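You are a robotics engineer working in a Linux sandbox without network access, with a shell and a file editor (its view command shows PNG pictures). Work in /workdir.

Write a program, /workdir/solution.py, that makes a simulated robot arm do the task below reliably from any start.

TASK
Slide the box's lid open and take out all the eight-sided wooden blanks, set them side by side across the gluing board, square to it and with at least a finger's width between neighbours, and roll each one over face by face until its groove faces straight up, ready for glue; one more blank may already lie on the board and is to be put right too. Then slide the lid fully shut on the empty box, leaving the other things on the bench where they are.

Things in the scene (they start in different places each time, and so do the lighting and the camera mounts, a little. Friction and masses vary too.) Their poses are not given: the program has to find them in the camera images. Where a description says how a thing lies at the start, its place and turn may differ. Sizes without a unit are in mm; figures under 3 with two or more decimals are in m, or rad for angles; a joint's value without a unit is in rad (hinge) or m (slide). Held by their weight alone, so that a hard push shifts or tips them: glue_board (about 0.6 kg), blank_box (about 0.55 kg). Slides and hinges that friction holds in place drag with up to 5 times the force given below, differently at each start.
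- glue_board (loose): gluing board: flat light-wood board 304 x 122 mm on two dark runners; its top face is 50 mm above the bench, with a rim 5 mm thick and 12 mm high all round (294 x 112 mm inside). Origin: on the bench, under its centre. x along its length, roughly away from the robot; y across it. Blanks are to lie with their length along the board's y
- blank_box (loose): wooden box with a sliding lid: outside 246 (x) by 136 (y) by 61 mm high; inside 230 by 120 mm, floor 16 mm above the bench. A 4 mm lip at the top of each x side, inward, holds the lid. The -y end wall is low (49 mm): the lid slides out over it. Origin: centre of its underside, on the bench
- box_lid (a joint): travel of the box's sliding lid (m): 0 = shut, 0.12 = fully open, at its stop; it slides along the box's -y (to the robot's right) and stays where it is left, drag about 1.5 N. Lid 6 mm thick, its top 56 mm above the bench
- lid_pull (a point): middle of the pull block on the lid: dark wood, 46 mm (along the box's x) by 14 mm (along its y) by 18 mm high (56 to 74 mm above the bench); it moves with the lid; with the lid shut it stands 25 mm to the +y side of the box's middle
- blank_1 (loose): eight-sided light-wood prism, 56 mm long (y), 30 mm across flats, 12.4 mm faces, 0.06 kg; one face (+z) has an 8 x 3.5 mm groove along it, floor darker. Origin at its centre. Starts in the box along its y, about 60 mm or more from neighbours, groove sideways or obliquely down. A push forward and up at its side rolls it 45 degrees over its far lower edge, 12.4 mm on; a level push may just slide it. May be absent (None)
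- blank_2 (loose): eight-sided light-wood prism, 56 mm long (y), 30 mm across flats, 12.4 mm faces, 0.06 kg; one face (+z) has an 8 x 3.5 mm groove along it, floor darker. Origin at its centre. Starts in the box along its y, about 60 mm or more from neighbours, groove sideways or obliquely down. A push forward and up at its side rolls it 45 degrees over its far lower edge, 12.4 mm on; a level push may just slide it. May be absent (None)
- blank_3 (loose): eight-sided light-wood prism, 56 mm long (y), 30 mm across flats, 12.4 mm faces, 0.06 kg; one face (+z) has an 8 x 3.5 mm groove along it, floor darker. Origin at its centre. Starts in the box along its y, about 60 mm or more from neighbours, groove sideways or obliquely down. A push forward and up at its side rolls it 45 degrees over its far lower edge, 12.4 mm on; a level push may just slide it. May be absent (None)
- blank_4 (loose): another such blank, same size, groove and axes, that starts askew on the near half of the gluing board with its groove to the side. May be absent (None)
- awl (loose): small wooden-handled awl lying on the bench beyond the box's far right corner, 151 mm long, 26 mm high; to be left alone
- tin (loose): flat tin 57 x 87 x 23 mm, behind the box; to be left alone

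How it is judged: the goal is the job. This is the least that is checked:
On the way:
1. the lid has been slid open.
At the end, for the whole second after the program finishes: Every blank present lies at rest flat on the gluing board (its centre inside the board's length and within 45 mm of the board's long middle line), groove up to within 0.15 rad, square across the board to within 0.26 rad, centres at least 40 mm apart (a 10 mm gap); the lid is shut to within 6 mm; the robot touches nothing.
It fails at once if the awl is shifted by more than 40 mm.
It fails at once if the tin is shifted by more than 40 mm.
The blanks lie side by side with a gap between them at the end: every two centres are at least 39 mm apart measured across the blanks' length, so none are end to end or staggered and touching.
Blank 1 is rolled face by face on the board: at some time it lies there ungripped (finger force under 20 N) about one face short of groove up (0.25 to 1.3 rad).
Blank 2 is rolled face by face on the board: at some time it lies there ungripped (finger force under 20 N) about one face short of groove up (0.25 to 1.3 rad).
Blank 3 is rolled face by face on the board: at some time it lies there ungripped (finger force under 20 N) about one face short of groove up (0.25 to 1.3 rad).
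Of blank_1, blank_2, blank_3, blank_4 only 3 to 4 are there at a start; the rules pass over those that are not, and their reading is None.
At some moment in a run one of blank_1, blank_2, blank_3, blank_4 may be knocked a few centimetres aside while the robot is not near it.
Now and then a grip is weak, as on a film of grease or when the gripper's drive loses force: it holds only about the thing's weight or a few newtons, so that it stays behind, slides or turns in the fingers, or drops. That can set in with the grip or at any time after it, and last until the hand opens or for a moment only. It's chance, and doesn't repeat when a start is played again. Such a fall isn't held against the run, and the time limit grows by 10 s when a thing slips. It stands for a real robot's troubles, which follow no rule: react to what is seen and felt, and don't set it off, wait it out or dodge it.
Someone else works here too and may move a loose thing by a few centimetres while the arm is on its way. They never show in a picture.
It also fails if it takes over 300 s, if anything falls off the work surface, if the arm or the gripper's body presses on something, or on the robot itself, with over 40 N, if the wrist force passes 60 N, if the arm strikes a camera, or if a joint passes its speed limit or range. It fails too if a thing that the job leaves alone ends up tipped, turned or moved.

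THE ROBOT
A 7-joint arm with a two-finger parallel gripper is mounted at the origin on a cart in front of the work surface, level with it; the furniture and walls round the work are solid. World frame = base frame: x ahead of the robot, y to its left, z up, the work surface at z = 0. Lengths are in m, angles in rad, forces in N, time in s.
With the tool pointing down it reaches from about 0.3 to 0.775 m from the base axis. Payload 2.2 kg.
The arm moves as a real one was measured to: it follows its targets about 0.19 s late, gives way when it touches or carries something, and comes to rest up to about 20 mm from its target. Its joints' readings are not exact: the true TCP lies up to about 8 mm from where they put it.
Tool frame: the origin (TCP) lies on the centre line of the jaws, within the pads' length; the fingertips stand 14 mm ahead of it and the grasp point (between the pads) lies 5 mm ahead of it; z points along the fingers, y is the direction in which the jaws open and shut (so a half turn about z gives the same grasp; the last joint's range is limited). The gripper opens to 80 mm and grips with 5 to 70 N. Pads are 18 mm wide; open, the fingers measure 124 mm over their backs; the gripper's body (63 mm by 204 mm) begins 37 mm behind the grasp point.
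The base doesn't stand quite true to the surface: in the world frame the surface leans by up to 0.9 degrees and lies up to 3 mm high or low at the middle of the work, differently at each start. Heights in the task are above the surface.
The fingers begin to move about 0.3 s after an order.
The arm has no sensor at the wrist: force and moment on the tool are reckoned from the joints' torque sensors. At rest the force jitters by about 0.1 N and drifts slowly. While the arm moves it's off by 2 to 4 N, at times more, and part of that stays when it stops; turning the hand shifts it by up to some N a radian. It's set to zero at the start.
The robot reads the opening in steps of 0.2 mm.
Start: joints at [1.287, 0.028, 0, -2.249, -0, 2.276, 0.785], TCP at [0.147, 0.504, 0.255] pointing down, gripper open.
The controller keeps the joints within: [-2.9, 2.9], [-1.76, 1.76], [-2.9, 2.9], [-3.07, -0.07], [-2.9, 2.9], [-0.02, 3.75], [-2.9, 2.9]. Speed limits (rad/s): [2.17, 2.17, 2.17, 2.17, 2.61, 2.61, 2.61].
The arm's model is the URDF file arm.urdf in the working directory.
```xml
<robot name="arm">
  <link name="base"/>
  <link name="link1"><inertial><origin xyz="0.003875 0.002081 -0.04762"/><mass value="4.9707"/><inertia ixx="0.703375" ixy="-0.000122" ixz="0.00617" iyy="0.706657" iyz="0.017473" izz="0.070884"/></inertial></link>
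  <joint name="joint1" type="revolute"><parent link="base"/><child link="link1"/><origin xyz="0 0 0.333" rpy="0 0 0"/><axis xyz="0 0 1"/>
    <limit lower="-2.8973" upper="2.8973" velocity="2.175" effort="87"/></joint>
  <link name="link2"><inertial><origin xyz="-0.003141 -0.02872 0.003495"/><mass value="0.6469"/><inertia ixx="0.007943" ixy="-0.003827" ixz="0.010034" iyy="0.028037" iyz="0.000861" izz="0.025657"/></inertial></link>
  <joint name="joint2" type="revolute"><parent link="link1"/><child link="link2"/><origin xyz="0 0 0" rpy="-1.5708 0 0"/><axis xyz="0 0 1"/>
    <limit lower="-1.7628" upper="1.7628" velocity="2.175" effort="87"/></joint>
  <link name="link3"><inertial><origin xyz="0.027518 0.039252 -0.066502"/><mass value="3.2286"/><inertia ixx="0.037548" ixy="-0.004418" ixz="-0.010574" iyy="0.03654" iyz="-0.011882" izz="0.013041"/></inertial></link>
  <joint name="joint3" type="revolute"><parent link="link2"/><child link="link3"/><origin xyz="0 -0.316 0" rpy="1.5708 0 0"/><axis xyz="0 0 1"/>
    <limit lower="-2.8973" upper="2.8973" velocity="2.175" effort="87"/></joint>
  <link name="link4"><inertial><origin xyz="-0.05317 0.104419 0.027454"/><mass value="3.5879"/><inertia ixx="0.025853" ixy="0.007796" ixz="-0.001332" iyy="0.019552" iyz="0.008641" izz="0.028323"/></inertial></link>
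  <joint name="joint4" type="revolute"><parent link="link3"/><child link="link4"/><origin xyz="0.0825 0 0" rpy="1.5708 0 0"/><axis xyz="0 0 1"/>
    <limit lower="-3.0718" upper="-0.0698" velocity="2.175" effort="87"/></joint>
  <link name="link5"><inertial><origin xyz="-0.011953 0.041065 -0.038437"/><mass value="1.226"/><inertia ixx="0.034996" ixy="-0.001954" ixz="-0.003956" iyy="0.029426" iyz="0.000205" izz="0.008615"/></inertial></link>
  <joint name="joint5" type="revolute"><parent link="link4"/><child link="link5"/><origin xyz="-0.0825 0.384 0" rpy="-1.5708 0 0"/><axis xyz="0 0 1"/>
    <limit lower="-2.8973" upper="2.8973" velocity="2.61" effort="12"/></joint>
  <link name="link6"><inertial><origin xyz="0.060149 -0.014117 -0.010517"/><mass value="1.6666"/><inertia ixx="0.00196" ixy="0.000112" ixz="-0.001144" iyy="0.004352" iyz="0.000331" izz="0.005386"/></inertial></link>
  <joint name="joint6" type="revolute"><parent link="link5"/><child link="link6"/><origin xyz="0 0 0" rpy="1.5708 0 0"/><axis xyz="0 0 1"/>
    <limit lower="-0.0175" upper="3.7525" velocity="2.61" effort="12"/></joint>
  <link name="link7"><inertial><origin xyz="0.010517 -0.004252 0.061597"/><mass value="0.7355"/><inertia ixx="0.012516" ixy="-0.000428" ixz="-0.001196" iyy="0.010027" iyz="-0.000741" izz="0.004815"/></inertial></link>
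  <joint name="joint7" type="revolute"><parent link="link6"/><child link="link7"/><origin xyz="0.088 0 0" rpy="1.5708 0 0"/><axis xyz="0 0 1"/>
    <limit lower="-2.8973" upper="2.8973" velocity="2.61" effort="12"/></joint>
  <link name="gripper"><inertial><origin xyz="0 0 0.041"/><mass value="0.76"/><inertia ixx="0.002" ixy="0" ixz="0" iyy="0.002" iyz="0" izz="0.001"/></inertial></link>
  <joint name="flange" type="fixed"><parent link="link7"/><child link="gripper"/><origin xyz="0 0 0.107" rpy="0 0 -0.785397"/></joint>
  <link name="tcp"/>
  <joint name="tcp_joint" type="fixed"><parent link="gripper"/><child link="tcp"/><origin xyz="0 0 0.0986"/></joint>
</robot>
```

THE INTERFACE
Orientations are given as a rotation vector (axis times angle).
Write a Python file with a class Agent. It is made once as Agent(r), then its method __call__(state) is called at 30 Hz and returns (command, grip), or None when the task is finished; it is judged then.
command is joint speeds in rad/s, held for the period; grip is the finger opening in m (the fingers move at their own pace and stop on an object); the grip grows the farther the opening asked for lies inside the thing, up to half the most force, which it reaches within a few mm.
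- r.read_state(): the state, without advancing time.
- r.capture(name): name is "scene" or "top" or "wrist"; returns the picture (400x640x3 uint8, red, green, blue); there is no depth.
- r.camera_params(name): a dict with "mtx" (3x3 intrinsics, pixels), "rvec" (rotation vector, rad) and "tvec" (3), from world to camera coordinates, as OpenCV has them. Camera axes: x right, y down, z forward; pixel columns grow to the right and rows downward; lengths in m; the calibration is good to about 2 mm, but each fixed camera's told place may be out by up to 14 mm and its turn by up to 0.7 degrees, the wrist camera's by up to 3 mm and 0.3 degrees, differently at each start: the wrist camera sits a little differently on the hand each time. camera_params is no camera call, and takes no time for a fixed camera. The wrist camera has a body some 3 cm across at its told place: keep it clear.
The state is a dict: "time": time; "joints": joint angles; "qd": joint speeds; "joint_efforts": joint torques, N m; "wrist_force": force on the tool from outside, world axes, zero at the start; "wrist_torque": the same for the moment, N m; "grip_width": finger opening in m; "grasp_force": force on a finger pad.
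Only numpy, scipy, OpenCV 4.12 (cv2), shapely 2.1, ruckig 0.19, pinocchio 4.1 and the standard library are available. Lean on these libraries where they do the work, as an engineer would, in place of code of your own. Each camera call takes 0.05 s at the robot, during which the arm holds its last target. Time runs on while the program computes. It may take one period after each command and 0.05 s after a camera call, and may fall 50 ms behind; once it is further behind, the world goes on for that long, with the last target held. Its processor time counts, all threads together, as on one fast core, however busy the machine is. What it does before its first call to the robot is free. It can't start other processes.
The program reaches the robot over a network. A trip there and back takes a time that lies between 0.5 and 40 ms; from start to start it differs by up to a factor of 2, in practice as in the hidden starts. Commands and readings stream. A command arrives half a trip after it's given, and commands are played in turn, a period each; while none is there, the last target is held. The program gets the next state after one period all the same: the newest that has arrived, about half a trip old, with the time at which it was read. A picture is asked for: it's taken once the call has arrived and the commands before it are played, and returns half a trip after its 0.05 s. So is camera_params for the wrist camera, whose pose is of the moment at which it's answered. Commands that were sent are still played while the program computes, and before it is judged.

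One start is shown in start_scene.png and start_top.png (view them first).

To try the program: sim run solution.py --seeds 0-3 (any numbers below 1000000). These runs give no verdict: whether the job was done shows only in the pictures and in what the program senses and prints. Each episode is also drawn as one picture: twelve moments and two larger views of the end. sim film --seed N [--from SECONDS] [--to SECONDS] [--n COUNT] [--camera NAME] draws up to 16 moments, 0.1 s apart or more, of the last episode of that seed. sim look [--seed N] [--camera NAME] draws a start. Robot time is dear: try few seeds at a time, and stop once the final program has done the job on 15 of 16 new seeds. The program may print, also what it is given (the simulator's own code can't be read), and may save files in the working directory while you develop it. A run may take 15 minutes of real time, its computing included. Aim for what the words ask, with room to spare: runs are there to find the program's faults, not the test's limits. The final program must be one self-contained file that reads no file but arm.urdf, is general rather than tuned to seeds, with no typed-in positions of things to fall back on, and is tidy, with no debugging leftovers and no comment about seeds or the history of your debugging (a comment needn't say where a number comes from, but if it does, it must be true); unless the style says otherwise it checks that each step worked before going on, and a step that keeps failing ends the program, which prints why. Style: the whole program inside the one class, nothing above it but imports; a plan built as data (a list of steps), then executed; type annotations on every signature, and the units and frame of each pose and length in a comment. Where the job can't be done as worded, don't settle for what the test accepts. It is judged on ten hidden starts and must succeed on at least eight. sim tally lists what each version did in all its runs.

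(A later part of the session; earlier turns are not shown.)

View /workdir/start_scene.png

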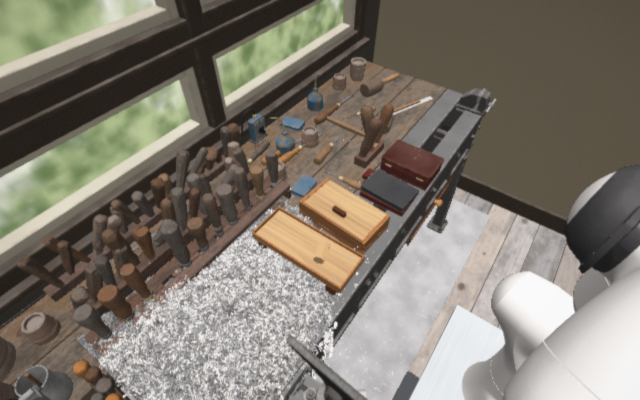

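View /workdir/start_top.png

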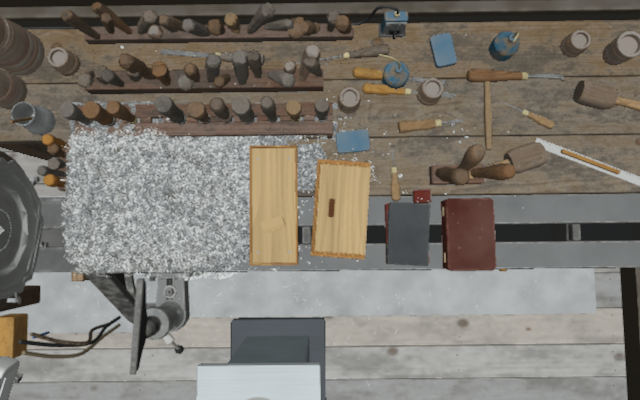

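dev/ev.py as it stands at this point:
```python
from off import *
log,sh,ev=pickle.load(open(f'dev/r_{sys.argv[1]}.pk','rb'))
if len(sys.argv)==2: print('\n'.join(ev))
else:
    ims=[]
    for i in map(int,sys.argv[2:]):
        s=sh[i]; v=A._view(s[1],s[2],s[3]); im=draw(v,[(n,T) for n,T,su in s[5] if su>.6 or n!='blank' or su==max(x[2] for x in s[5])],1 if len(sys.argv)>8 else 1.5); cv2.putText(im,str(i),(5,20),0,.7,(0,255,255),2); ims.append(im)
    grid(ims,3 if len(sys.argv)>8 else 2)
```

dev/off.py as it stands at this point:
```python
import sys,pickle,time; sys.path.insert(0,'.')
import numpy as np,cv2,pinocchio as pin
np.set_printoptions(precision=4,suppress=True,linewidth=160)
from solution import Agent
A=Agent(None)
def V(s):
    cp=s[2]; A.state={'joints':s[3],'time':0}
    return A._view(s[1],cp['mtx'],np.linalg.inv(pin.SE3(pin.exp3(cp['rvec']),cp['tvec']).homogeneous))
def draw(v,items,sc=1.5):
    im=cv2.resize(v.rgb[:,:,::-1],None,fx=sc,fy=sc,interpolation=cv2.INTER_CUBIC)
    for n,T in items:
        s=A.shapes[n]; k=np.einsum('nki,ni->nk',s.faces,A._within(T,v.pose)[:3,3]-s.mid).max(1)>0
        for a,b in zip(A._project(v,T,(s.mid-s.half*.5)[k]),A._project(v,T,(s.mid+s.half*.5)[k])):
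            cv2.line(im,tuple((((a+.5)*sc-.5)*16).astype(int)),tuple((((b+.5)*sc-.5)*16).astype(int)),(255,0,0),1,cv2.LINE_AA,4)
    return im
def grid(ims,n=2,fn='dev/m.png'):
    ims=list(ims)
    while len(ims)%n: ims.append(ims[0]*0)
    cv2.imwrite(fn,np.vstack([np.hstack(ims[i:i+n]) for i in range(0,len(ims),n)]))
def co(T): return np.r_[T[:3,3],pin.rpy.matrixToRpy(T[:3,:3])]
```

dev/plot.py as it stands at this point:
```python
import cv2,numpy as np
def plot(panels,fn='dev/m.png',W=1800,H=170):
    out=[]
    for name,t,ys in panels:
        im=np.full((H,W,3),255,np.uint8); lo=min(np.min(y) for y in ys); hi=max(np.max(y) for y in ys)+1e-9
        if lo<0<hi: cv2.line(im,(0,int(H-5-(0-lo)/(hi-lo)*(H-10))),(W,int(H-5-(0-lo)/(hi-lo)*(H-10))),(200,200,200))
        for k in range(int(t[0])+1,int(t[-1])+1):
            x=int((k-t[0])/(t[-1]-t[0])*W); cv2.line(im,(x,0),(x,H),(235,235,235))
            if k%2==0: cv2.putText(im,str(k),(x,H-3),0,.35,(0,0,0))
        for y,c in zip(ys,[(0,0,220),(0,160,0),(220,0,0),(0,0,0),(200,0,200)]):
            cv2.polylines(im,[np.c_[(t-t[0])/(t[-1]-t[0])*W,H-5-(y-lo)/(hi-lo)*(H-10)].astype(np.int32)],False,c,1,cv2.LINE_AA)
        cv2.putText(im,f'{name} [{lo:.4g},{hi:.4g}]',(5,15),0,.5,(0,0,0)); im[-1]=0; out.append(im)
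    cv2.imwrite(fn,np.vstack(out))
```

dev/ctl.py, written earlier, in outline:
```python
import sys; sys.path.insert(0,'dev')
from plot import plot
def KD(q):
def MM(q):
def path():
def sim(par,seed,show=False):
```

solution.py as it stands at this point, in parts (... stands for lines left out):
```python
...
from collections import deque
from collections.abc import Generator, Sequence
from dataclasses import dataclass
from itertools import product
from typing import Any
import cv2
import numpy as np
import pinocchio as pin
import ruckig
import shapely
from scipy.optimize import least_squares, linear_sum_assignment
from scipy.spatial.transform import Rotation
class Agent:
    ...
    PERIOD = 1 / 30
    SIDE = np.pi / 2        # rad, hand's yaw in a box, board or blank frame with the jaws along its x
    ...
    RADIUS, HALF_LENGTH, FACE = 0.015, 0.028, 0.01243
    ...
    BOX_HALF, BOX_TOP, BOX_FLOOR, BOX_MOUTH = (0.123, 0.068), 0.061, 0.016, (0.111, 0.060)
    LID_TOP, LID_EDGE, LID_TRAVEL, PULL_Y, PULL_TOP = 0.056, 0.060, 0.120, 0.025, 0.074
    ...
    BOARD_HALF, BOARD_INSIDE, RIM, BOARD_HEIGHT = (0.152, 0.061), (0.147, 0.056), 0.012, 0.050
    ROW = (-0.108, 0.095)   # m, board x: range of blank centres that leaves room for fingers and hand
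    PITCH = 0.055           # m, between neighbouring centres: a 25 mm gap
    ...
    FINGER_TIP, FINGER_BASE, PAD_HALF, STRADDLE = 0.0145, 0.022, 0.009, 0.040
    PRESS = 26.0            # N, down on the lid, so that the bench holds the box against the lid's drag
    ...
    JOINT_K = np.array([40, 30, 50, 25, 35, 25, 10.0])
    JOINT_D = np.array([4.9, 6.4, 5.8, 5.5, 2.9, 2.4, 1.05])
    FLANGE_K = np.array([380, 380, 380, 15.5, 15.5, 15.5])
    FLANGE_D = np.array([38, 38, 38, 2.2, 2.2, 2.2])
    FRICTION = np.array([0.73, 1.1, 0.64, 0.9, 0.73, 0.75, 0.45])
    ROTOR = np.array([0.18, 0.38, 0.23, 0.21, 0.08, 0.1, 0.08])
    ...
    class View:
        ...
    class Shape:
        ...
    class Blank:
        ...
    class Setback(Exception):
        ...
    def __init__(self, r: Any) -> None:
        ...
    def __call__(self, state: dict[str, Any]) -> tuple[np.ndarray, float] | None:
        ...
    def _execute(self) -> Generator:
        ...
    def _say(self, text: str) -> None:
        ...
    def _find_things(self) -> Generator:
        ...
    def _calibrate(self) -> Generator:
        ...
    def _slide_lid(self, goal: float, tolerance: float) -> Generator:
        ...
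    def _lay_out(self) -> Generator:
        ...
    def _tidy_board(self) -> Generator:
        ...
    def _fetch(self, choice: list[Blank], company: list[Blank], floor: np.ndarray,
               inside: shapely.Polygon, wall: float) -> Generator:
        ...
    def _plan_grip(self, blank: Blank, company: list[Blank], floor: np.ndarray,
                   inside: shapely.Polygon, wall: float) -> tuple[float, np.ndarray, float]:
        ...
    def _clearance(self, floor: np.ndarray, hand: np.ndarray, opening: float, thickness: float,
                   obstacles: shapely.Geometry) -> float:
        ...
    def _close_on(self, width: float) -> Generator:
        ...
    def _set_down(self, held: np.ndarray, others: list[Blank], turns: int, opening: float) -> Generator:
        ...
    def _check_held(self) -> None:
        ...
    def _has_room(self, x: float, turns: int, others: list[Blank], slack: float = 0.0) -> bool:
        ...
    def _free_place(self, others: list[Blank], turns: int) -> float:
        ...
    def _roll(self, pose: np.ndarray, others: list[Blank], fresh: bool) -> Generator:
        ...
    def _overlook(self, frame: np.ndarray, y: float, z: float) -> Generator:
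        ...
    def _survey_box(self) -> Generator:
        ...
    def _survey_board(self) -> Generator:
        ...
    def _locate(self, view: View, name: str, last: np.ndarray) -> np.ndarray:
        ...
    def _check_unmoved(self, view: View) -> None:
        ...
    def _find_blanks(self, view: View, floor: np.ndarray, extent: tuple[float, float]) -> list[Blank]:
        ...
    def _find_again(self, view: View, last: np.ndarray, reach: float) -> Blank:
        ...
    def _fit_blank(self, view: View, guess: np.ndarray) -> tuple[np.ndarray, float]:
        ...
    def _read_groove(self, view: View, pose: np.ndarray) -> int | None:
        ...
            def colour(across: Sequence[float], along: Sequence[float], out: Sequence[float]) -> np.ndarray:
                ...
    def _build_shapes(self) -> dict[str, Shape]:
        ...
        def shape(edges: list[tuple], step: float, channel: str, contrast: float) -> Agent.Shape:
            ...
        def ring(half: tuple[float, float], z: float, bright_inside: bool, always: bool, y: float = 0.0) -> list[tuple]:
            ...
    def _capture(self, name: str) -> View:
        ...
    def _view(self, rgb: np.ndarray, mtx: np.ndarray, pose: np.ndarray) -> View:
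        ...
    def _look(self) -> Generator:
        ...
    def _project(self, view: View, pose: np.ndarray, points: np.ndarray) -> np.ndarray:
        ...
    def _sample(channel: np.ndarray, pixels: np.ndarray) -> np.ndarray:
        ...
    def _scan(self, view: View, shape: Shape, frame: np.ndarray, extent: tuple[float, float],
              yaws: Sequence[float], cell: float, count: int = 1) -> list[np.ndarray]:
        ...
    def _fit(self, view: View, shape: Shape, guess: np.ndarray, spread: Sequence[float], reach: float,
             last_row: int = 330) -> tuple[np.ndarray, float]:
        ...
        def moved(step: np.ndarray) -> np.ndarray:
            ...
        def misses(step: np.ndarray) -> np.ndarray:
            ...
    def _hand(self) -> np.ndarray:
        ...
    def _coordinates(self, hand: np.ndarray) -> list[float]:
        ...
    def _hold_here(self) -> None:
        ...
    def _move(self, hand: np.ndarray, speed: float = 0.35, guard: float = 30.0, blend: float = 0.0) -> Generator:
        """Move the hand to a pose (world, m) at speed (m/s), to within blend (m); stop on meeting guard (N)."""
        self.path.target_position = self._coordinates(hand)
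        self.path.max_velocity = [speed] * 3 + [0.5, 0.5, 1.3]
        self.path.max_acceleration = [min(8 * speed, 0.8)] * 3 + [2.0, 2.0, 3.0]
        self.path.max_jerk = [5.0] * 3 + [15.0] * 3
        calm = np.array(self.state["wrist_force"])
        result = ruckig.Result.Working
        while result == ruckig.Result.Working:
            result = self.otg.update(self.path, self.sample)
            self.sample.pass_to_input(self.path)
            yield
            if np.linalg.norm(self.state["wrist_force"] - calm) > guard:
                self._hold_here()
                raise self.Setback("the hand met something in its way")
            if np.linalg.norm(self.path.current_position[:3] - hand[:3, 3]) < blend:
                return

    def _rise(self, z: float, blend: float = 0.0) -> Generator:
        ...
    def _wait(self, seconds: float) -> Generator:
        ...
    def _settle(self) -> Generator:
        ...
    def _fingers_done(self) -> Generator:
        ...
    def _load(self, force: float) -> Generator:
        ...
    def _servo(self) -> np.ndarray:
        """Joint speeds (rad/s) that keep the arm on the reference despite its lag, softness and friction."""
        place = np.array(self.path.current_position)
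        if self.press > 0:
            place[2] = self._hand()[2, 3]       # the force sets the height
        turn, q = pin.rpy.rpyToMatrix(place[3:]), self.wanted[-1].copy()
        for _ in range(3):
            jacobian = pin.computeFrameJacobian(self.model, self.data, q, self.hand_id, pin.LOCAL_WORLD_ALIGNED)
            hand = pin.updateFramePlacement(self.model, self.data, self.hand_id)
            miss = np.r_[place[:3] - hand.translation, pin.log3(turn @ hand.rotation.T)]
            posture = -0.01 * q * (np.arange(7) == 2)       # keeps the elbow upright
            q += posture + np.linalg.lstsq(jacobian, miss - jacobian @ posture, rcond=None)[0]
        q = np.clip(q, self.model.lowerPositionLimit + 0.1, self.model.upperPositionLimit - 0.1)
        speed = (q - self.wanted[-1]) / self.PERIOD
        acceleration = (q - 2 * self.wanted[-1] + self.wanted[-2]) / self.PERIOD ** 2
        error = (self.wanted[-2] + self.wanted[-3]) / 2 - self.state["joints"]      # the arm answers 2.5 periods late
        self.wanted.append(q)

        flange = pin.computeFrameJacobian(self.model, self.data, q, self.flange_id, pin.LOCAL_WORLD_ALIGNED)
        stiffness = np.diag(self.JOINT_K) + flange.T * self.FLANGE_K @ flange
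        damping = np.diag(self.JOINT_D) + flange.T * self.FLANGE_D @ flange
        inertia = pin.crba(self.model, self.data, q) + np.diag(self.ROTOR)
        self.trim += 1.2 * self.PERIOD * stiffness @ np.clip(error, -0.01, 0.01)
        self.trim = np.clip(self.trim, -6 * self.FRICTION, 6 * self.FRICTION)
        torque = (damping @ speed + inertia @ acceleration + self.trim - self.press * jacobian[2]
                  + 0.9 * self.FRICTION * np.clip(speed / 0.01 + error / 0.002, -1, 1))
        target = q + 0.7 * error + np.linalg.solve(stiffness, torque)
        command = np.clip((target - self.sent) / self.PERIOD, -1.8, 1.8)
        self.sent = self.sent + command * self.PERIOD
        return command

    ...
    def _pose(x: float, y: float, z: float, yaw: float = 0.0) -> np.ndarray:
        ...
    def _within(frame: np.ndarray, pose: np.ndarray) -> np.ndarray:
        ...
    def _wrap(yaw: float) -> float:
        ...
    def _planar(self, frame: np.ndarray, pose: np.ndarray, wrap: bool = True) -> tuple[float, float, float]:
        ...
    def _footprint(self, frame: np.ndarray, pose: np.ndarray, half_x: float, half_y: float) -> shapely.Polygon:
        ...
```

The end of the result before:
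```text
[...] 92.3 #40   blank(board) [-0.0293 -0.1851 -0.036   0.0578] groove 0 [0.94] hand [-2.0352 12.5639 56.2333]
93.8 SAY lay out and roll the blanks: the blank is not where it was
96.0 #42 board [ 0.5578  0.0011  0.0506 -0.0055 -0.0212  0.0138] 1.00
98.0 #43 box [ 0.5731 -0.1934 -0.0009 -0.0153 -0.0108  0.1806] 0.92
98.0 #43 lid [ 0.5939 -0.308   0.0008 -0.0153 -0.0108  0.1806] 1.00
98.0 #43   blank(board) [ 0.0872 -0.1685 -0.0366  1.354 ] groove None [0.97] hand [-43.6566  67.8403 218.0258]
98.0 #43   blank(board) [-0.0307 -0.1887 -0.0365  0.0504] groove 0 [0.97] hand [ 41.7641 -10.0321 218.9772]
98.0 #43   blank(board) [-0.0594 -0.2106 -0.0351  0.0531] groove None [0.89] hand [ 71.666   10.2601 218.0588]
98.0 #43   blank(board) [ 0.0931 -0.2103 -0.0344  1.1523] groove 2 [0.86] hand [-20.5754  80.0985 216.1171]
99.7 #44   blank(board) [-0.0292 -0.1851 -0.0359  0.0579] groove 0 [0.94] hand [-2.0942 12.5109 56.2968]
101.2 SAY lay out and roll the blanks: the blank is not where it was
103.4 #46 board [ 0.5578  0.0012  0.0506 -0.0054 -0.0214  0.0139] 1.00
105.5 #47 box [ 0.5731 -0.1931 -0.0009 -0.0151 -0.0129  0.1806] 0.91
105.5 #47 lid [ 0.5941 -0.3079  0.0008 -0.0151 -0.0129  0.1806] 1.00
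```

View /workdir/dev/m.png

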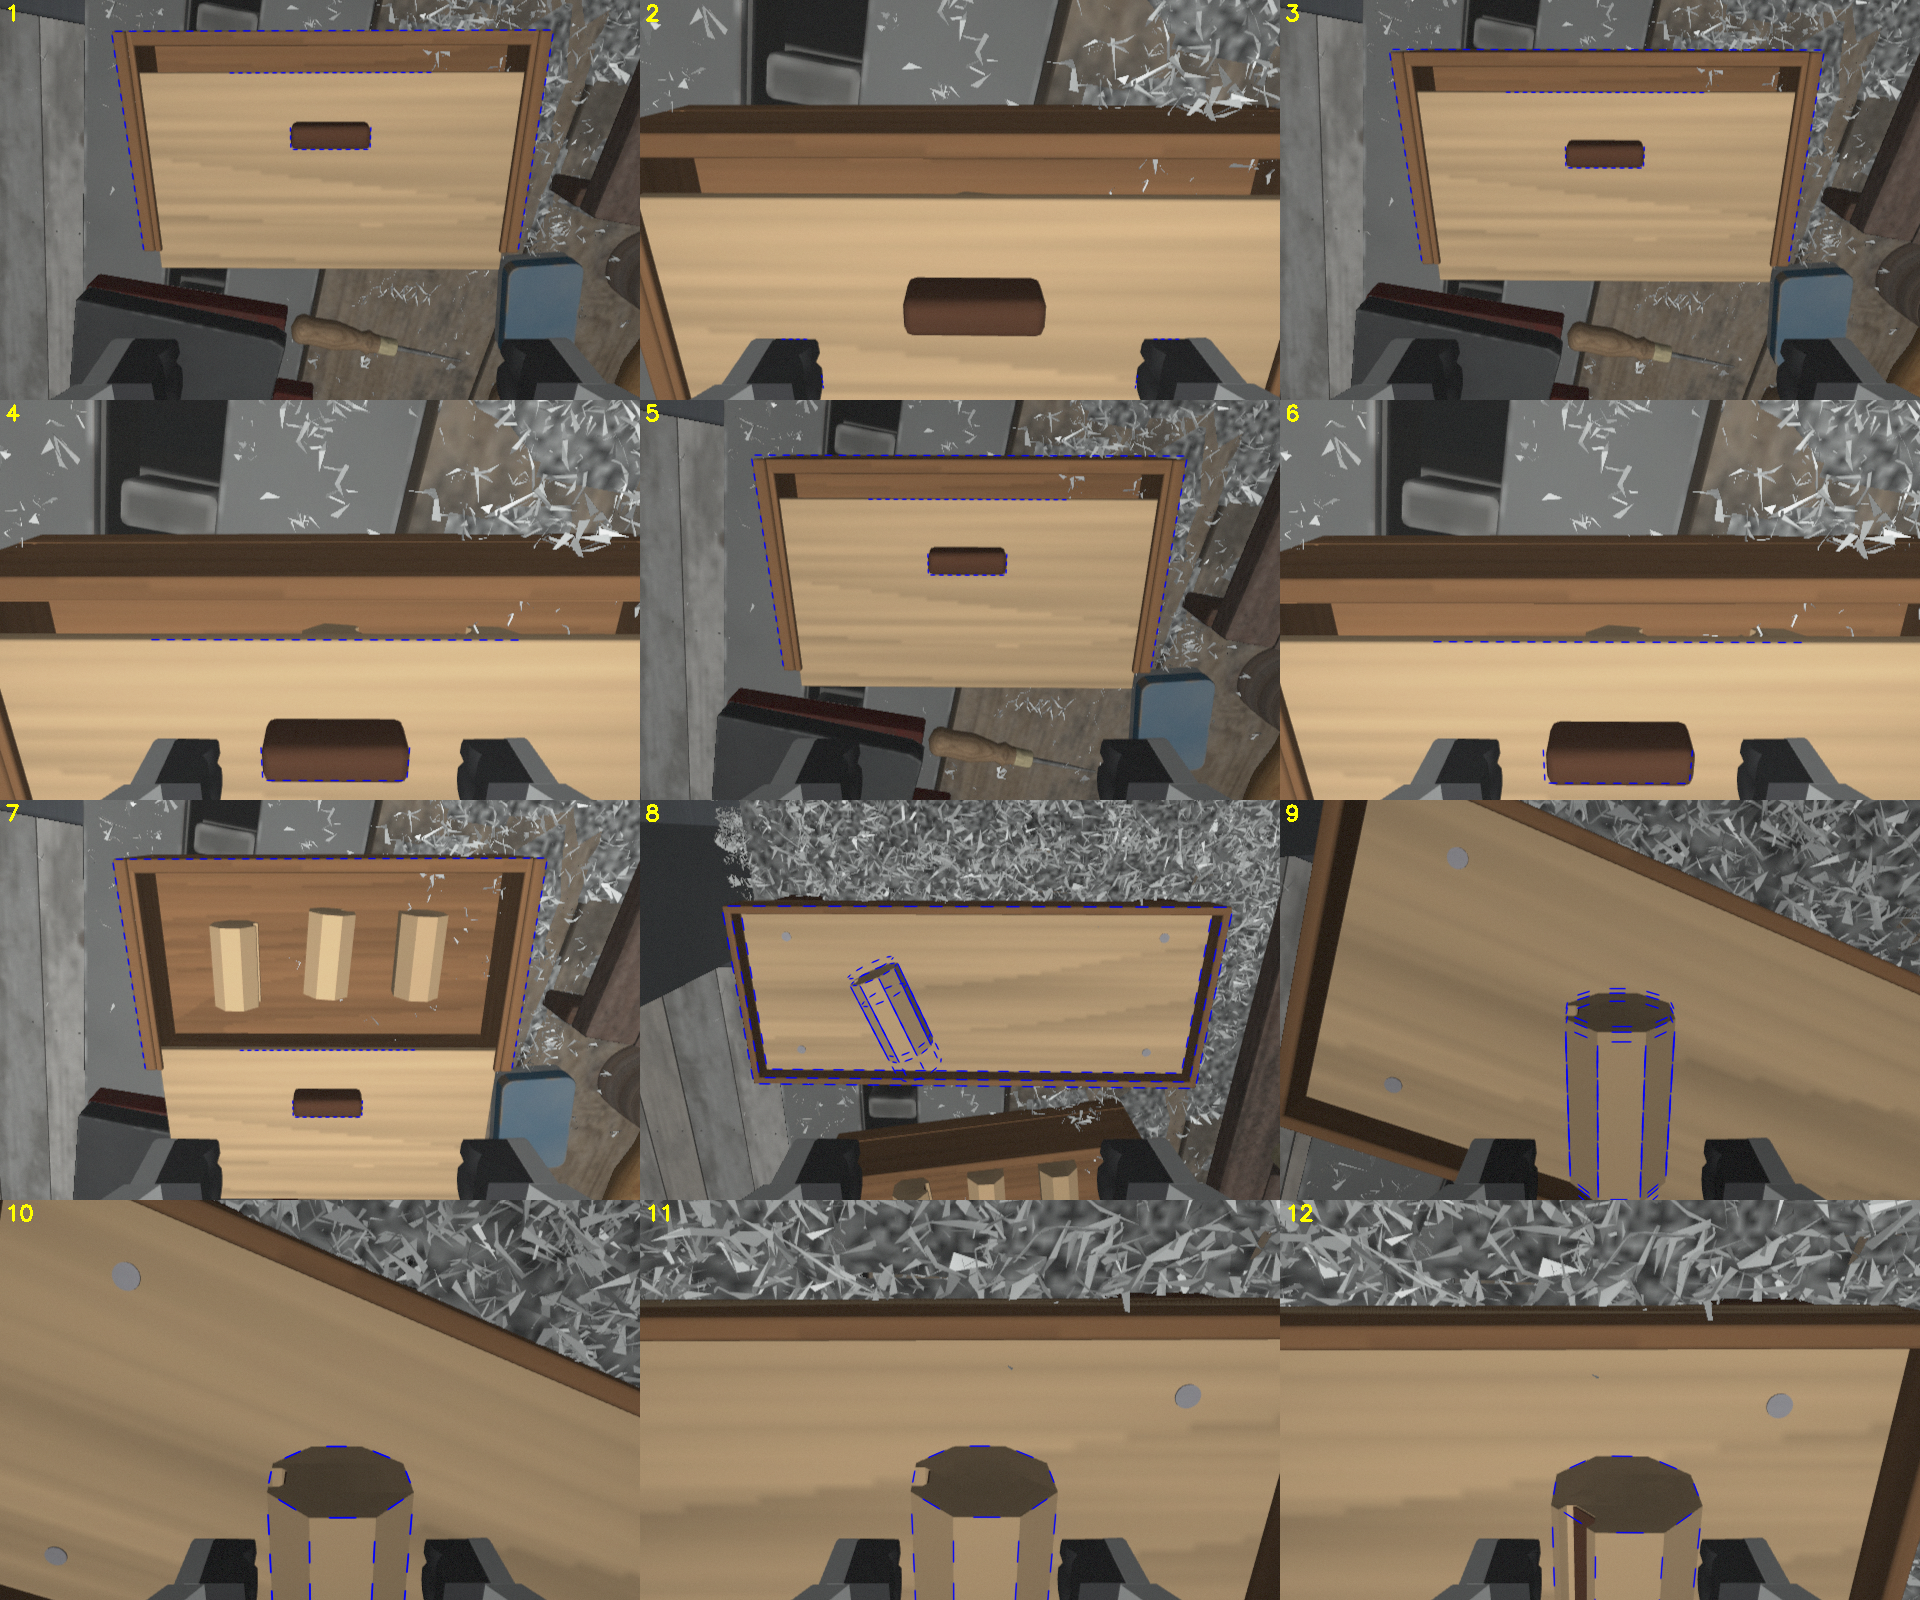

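```bash
cd /workdir; python dev/ev.py 161369 13 17 19 20 28 29 30 32 33 35 36 37; cp dev/m.png dev/m2.png; cat > dev/pl.py <<'E'
from off import *
from plot import plot
log,sh,ev=pickle.load(open(f'dev/r_{sys.argv[1]}.pk','rb'))
log=[l for l in log if float(sys.argv[2])<l['time']<float(sys.argv[3])]
g=lambda k:np.array([l[k] for l in log]); t=g('time'); r=g('ref'); h=g('hand')
rd=np.array([np.interp(t-.085,t,r[:,i]) for i in range(6)]).T
plot([(n,t,[r[:,i]*1e3,h[:,i]*1e3]) for i,n in enumerate('xyz')]+[('err',t,list((h-rd)[:,:3].T*1e3)),('rot err',t,list((h-rd)[:,3:].T*1e3)),('F',t,list(g('wrist_force').T)),('grip',t,[g('grip_width')*1e3,g('opening')*1e3,g('grasp_force')])])
E
python dev/pl.py 161369 60 72
```

View /workdir/dev/m2.png

View /workdir/dev/m.png

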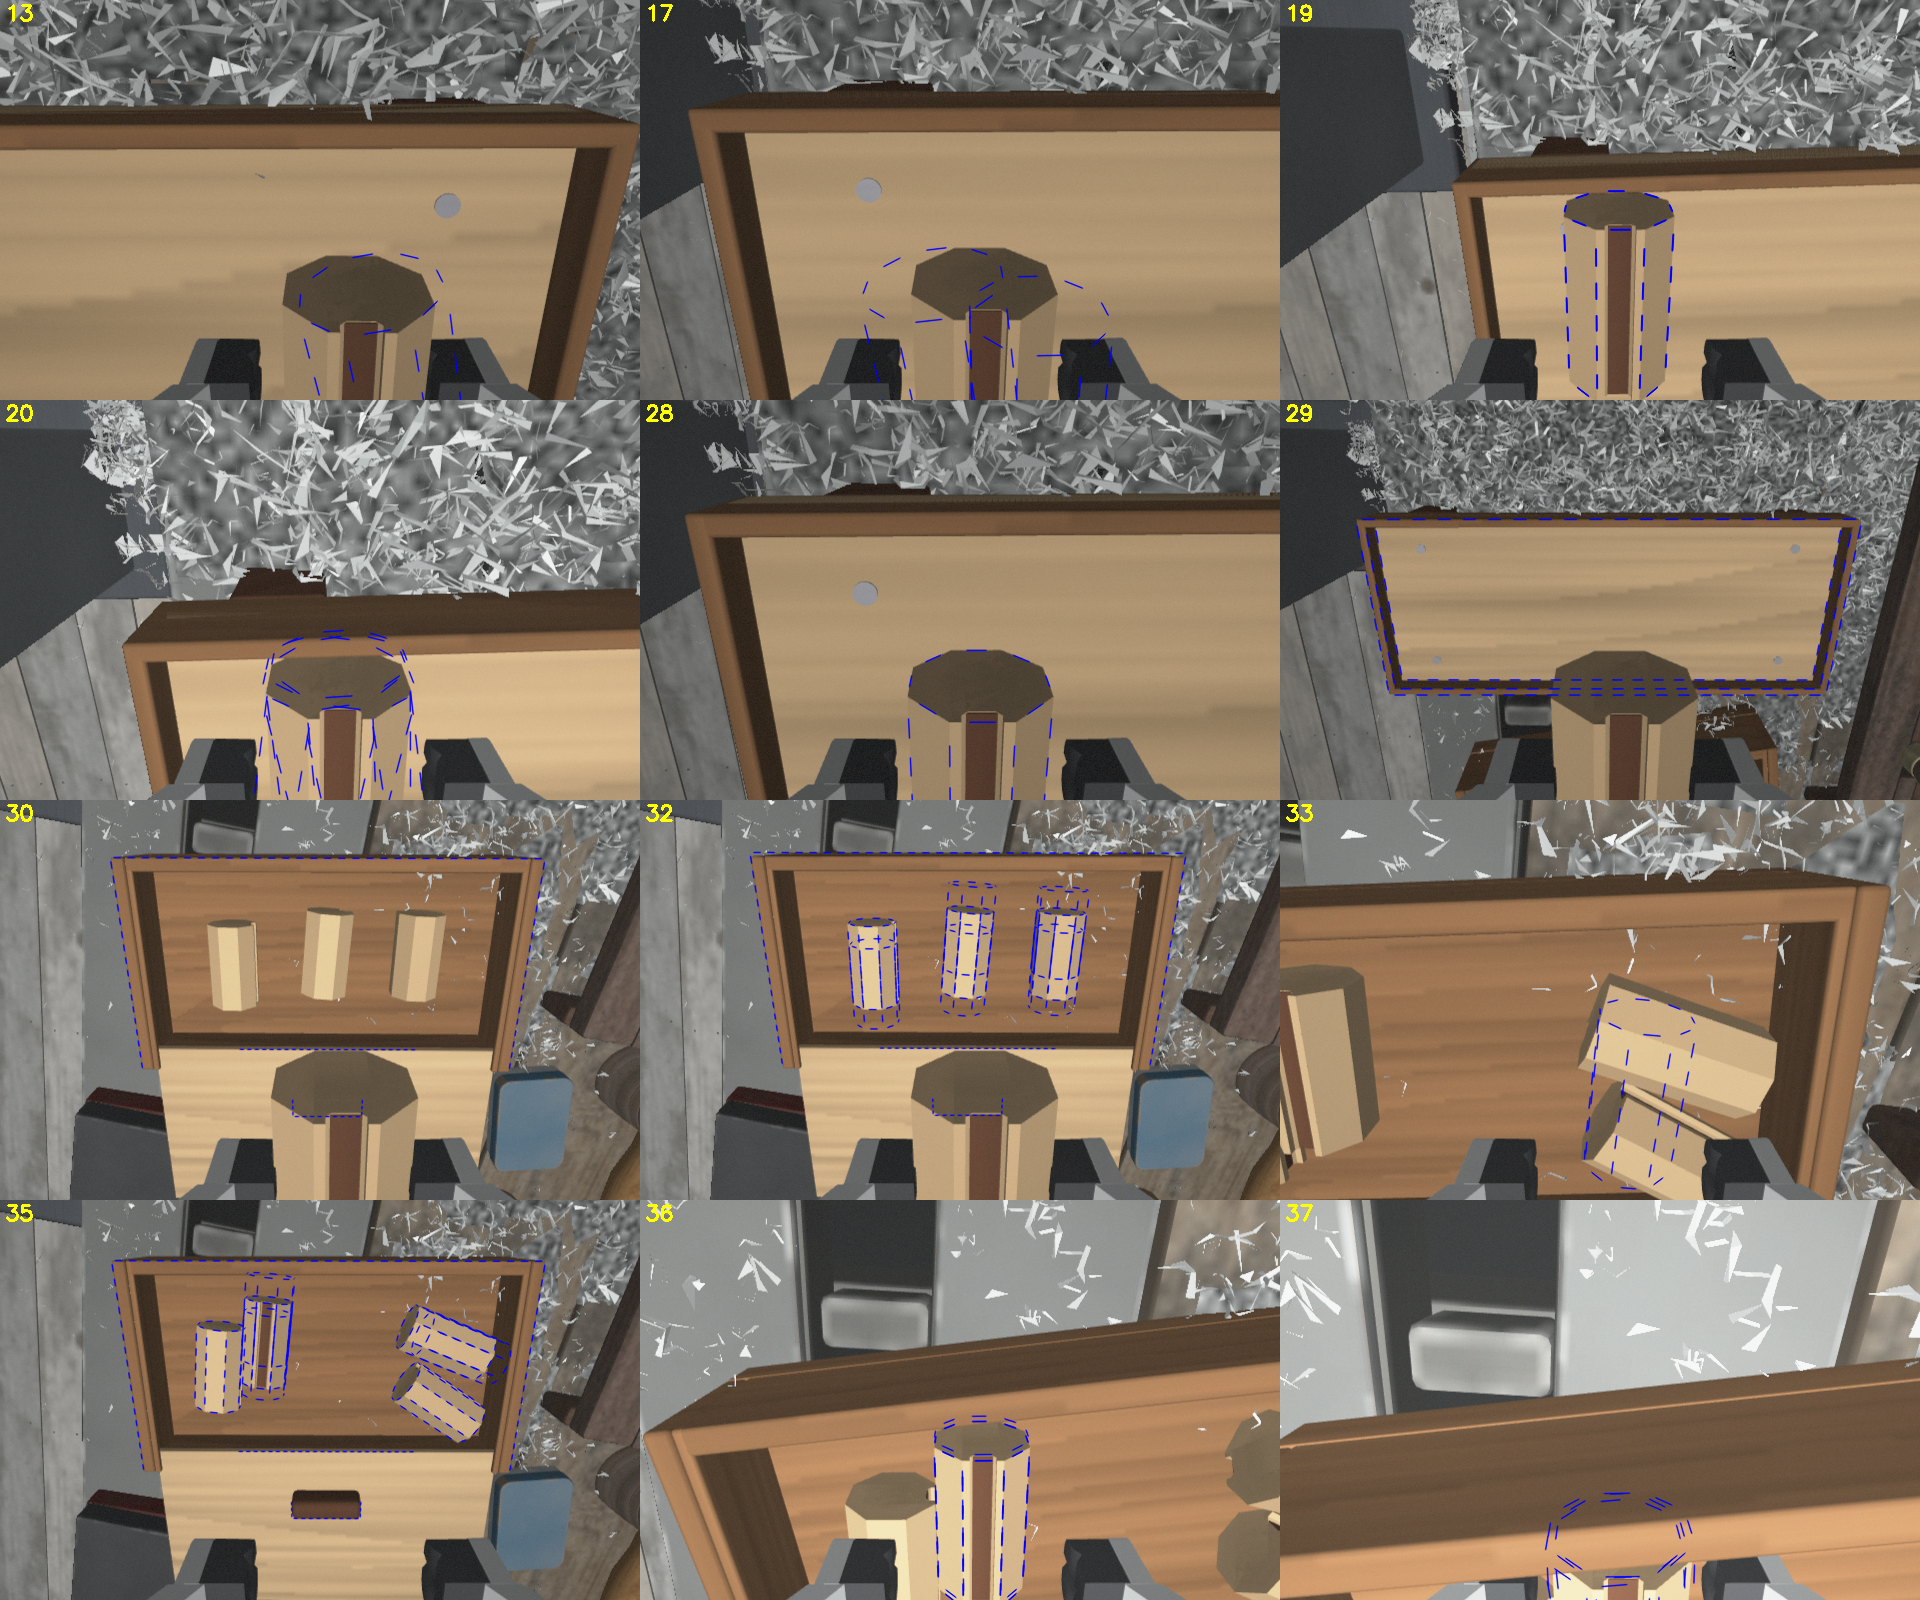

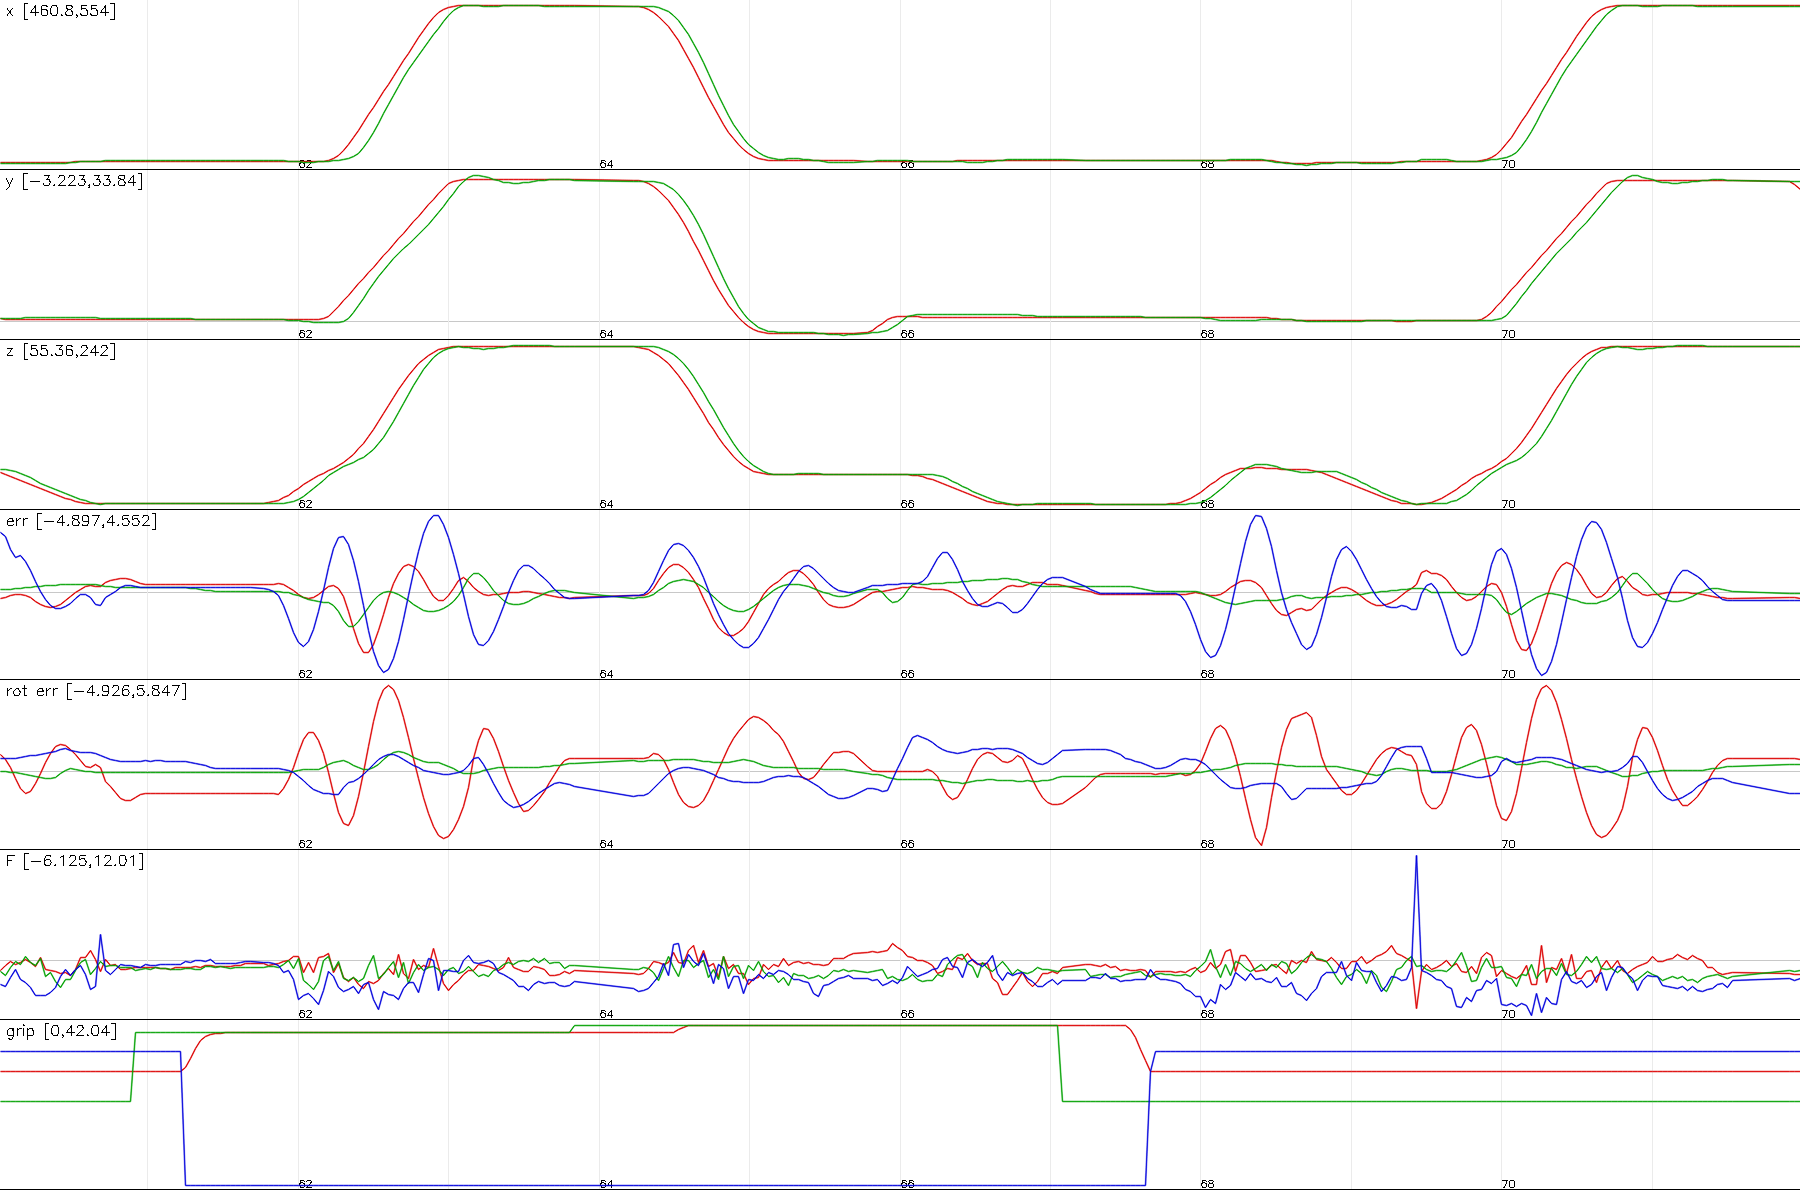

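```bash
cd /workdir; cat > dev/ctl2.py <<'E'
import sys; sys.path.insert(0,'dev')
from ctl import KD,MM,x,b,plot,np,pin
src=open('solution.py').read()
def mk(kp,kd,ki,lag,jerk,acc,e0,kf):
    s=src.replace("q + 0.7 * error",f"q + {kp} * error + {kd}*((self.wanted[-2]-self.wanted[-4])*15-self.state['qd'])").replace("self.trim += 1.2",f"self.trim += {ki}")
    s=s.replace("(self.wanted[-2] + self.wanted[-3]) / 2",f"(self.wanted[-2]*{3-lag} + self.wanted[-3]*{lag-2})" if lag<=3 else f"(self.wanted[-3]*{4-lag} + self.wanted[-4]*{lag-3})").replace("[5.0] * 3",f"[{jerk}] * 3").replace("speed, 0.8)",f"speed, {acc})").replace("error / 0.002",f"error / {e0}").replace("0.9 * self.FRICTION",f"{kf} * self.FRICTION")
    ns={'__name__':'__main__'}; exec(s,ns); return ns['Agent'](None)
def sim(par,seed,show=False):
    A=mk(*par); marks=[]
    def prog():
        P=lambda x,y,z:A._pose(x,y,z,1.57)
        yield from A._wait(1)
        for k in range(1):
            yield from A._rise(.095,.01); yield from A._move(P(.554,.03,.24)); yield from st()
            yield from A._move(P(.46,0,.092)); yield from st(); yield from A._move(P(.46,0,.058),.07); yield from st()
            yield from A._rise(.1); yield from A._move(P(.62,0,.1)); yield from A._move(P(.62,0,.058),.07); yield from st()
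            for i in range(2):
                yield from A._move(P(.623+i*.0124,0,.053),.05); yield from A._move(P(.634+i*.0124,0,.066),.025); yield from A._wait(.15); yield from A._move(P(.6324+i*.0124,0,.056),.05); yield from st()
    def st():
        t=A.state['time']; yield from A._settle(); marks.append((A.state['time']-t,np.linalg.norm(A._hand()[:3,3]-A.path.current_position[:3])*1e3)); yield from A._wait(.2)
    A.program=prog()
    rg=np.random.default_rng(seed); fr=x[6:13]*rg.uniform(.85,1.15,7); bias=rg.normal(0,.3,7)*x[6:13]; dl=[.085,.07,.1,.115][seed]
    q=b.ik(np.array([.46,0,.072]),b.rot(1.57),np.array([0,.3,0,-2,0,2.3,-.78])); v=np.zeros(7); qc=q.copy(); C=[]; lam=np.zeros(7); h=1/240; R=[];H=[];k=0
    while True:
        o=A(dict(time=k/30,joints=q.copy(),qd=v.copy(),wrist_force=np.zeros(3)))
        if o is None: break
        qc=qc+o[0]/30; C.append(qc); R.append(A.path.current_position[:3]); H.append(A._hand()[:3,3])
        K,D=KD(q); M=MM(q); W=np.linalg.inv(M+h*D)
        for i in range(8):
            u=max(k+(i+1)/8-dl*30,0); i0=int(u); tg=C[i0]+(C[min(i0+1,k)]-C[i0])*(u-i0)
            v=W@(M@v+h*(K@(tg-q)-bias+lam))
            for it in range(2):
                for j in range(7):
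                    n=min(max(lam[j]-v[j]/W[j,j]/h,-fr[j]),fr[j]); v=v+W[:,j]*h*(n-lam[j]); lam[j]=n
            q=q+h*v
        k+=1
    R=np.array(R);H=np.array(H);t=np.arange(k)/30
    E=(H-np.array([np.interp(t-par[3]/30,t,R[:,i]) for i in range(3)]).T)*1e3
    if show: return [('z',t,[R[:,2],H[:,2]]),('e',t,list(E.T))]
    n=np.linalg.norm(E,axis=1)
    return n[30:].mean(),n[30:].max(),n[-100:].mean(),n[-100:].max(),*np.mean(marks,0),t[-1]
if __name__=='__main__':
    from multiprocessing import Pool
    plot(sim((.7,0,1.2,2.5,5,.8,.002,.9),0,True)+sim((.7,0,1.2,2.5,5,.8,.002,.9),2,True))
    ps=[(.7,0,1.2,2.5,5,.8,.002,.9)]+[(kp,kd,1.0,lag,2.0,.6,e0,.9) for kp in(0,.3,.6) for kd in (0,.04,.08) for lag in (3,3.5) for e0 in (.002,)]
    def F(p): return np.mean([sim(p,s) for s in range(4)],0)
    for p,r in zip(ps,Pool(4).map(F,ps)): print(p,r)
E
OMP_NUM_THREADS=1 python dev/ctl2.py
```

View /workdir/dev/m.png

```text
(0.7, 0, 1.2, 2.5, 5, 0.8, 0.002, 0.9) [ 1.6041  5.9006  0.8319  1.9096  0.3444  0.7821 13.2667]
(0, 0, 1.0, 3, 2.0, 0.6, 0.002, 0.9) [ 1.5198  5.756   0.7064  1.2715  0.1708  1.0496 14.325 ]
(0, 0, 1.0, 3.5, 2.0, 0.6, 0.002, 0.9) [ 1.9299  8.5306  0.6363  1.2872  0.1528  1.2877 14.2167]
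(0, 0.04, 1.0, 3, 2.0, 0.6, 0.002, 0.9) [ 1.4304  5.4232  0.6589  1.135   0.1486  1.0594 14.1917]
(0, 0.04, 1.0, 3.5, 2.0, 0.6, 0.002, 0.9) [ 1.9508  8.3077  0.6102  1.271   0.1347  1.4274 14.1083]
(0, 0.08, 1.0, 3, 2.0, 0.6, 0.002, 0.9) [ 1.3915  5.2624  0.6239  1.1264  0.1653  1.0357 14.2917]
(0, 0.08, 1.0, 3.5, 2.0, 0.6, 0.002, 0.9) [ 2.0068  8.5308  0.6211  1.2609  0.1653  1.3948 14.2917]
(0.3, 0, 1.0, 3, 2.0, 0.6, 0.002, 0.9) [ 1.3087  4.7858  0.6689  1.2079  0.1917  0.8978 14.45  ]
(0.3, 0, 1.0, 3.5, 2.0, 0.6, 0.002, 0.9) [ 1.6318  6.7772  0.5857  1.1553  0.1931  1.0966 14.4583]
(0.3, 0.04, 1.0, 3, 2.0, 0.6, 0.002, 0.9) [ 1.2267  4.4578  0.6279  1.0539  0.1778  0.9164 14.3667]
(0.3, 0.04, 1.0, 3.5, 2.0, 0.6, 0.002, 0.9) [ 1.6505  6.889   0.572   1.1434  0.1972  1.0599 14.4833]
(0.3, 0.08, 1.0, 3, 2.0, 0.6, 0.002, 0.9) [ 1.1988  4.3869  0.5903  1.0086  0.1764  0.9024 14.3583]
(0.3, 0.08, 1.0, 3.5, 2.0, 0.6, 0.002, 0.9) [ 1.7123  7.2157  0.5715  1.2105  0.2125  1.0332 14.575 ]
(0.6, 0, 1.0, 3, 2.0, 0.6, 0.002, 0.9) [ 1.1727  4.2778  0.6565  1.1767  0.2278  0.7669 14.6667]
(0.6, 0, 1.0, 3.5, 2.0, 0.6, 0.002, 0.9) [ 1.4159  5.9562  0.5437  1.0866  0.2028  0.8883 14.5167]
(0.6, 0.04, 1.0, 3, 2.0, 0.6, 0.002, 0.9) [ 1.0904  4.0022  0.613   1.0699  0.2042  0.7015 14.525 ]
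(0.6, 0.04, 1.0, 3.5, 2.0, 0.6, 0.002, 0.9) [ 1.4317  6.1644  0.5391  1.094   0.2111  0.7848 14.5667]
(0.6, 0.08, 1.0, 3, 2.0, 0.6, 0.002, 0.9) [ 1.0717  3.9296  0.5924  1.0268  0.2     0.6932 14.5   ]
(0.6, 0.08, 1.0, 3.5, 2.0, 0.6, 0.002, 0.9) [ 1.5101  6.4685  0.5749  1.2151  0.2097  0.8871 14.5583]
```

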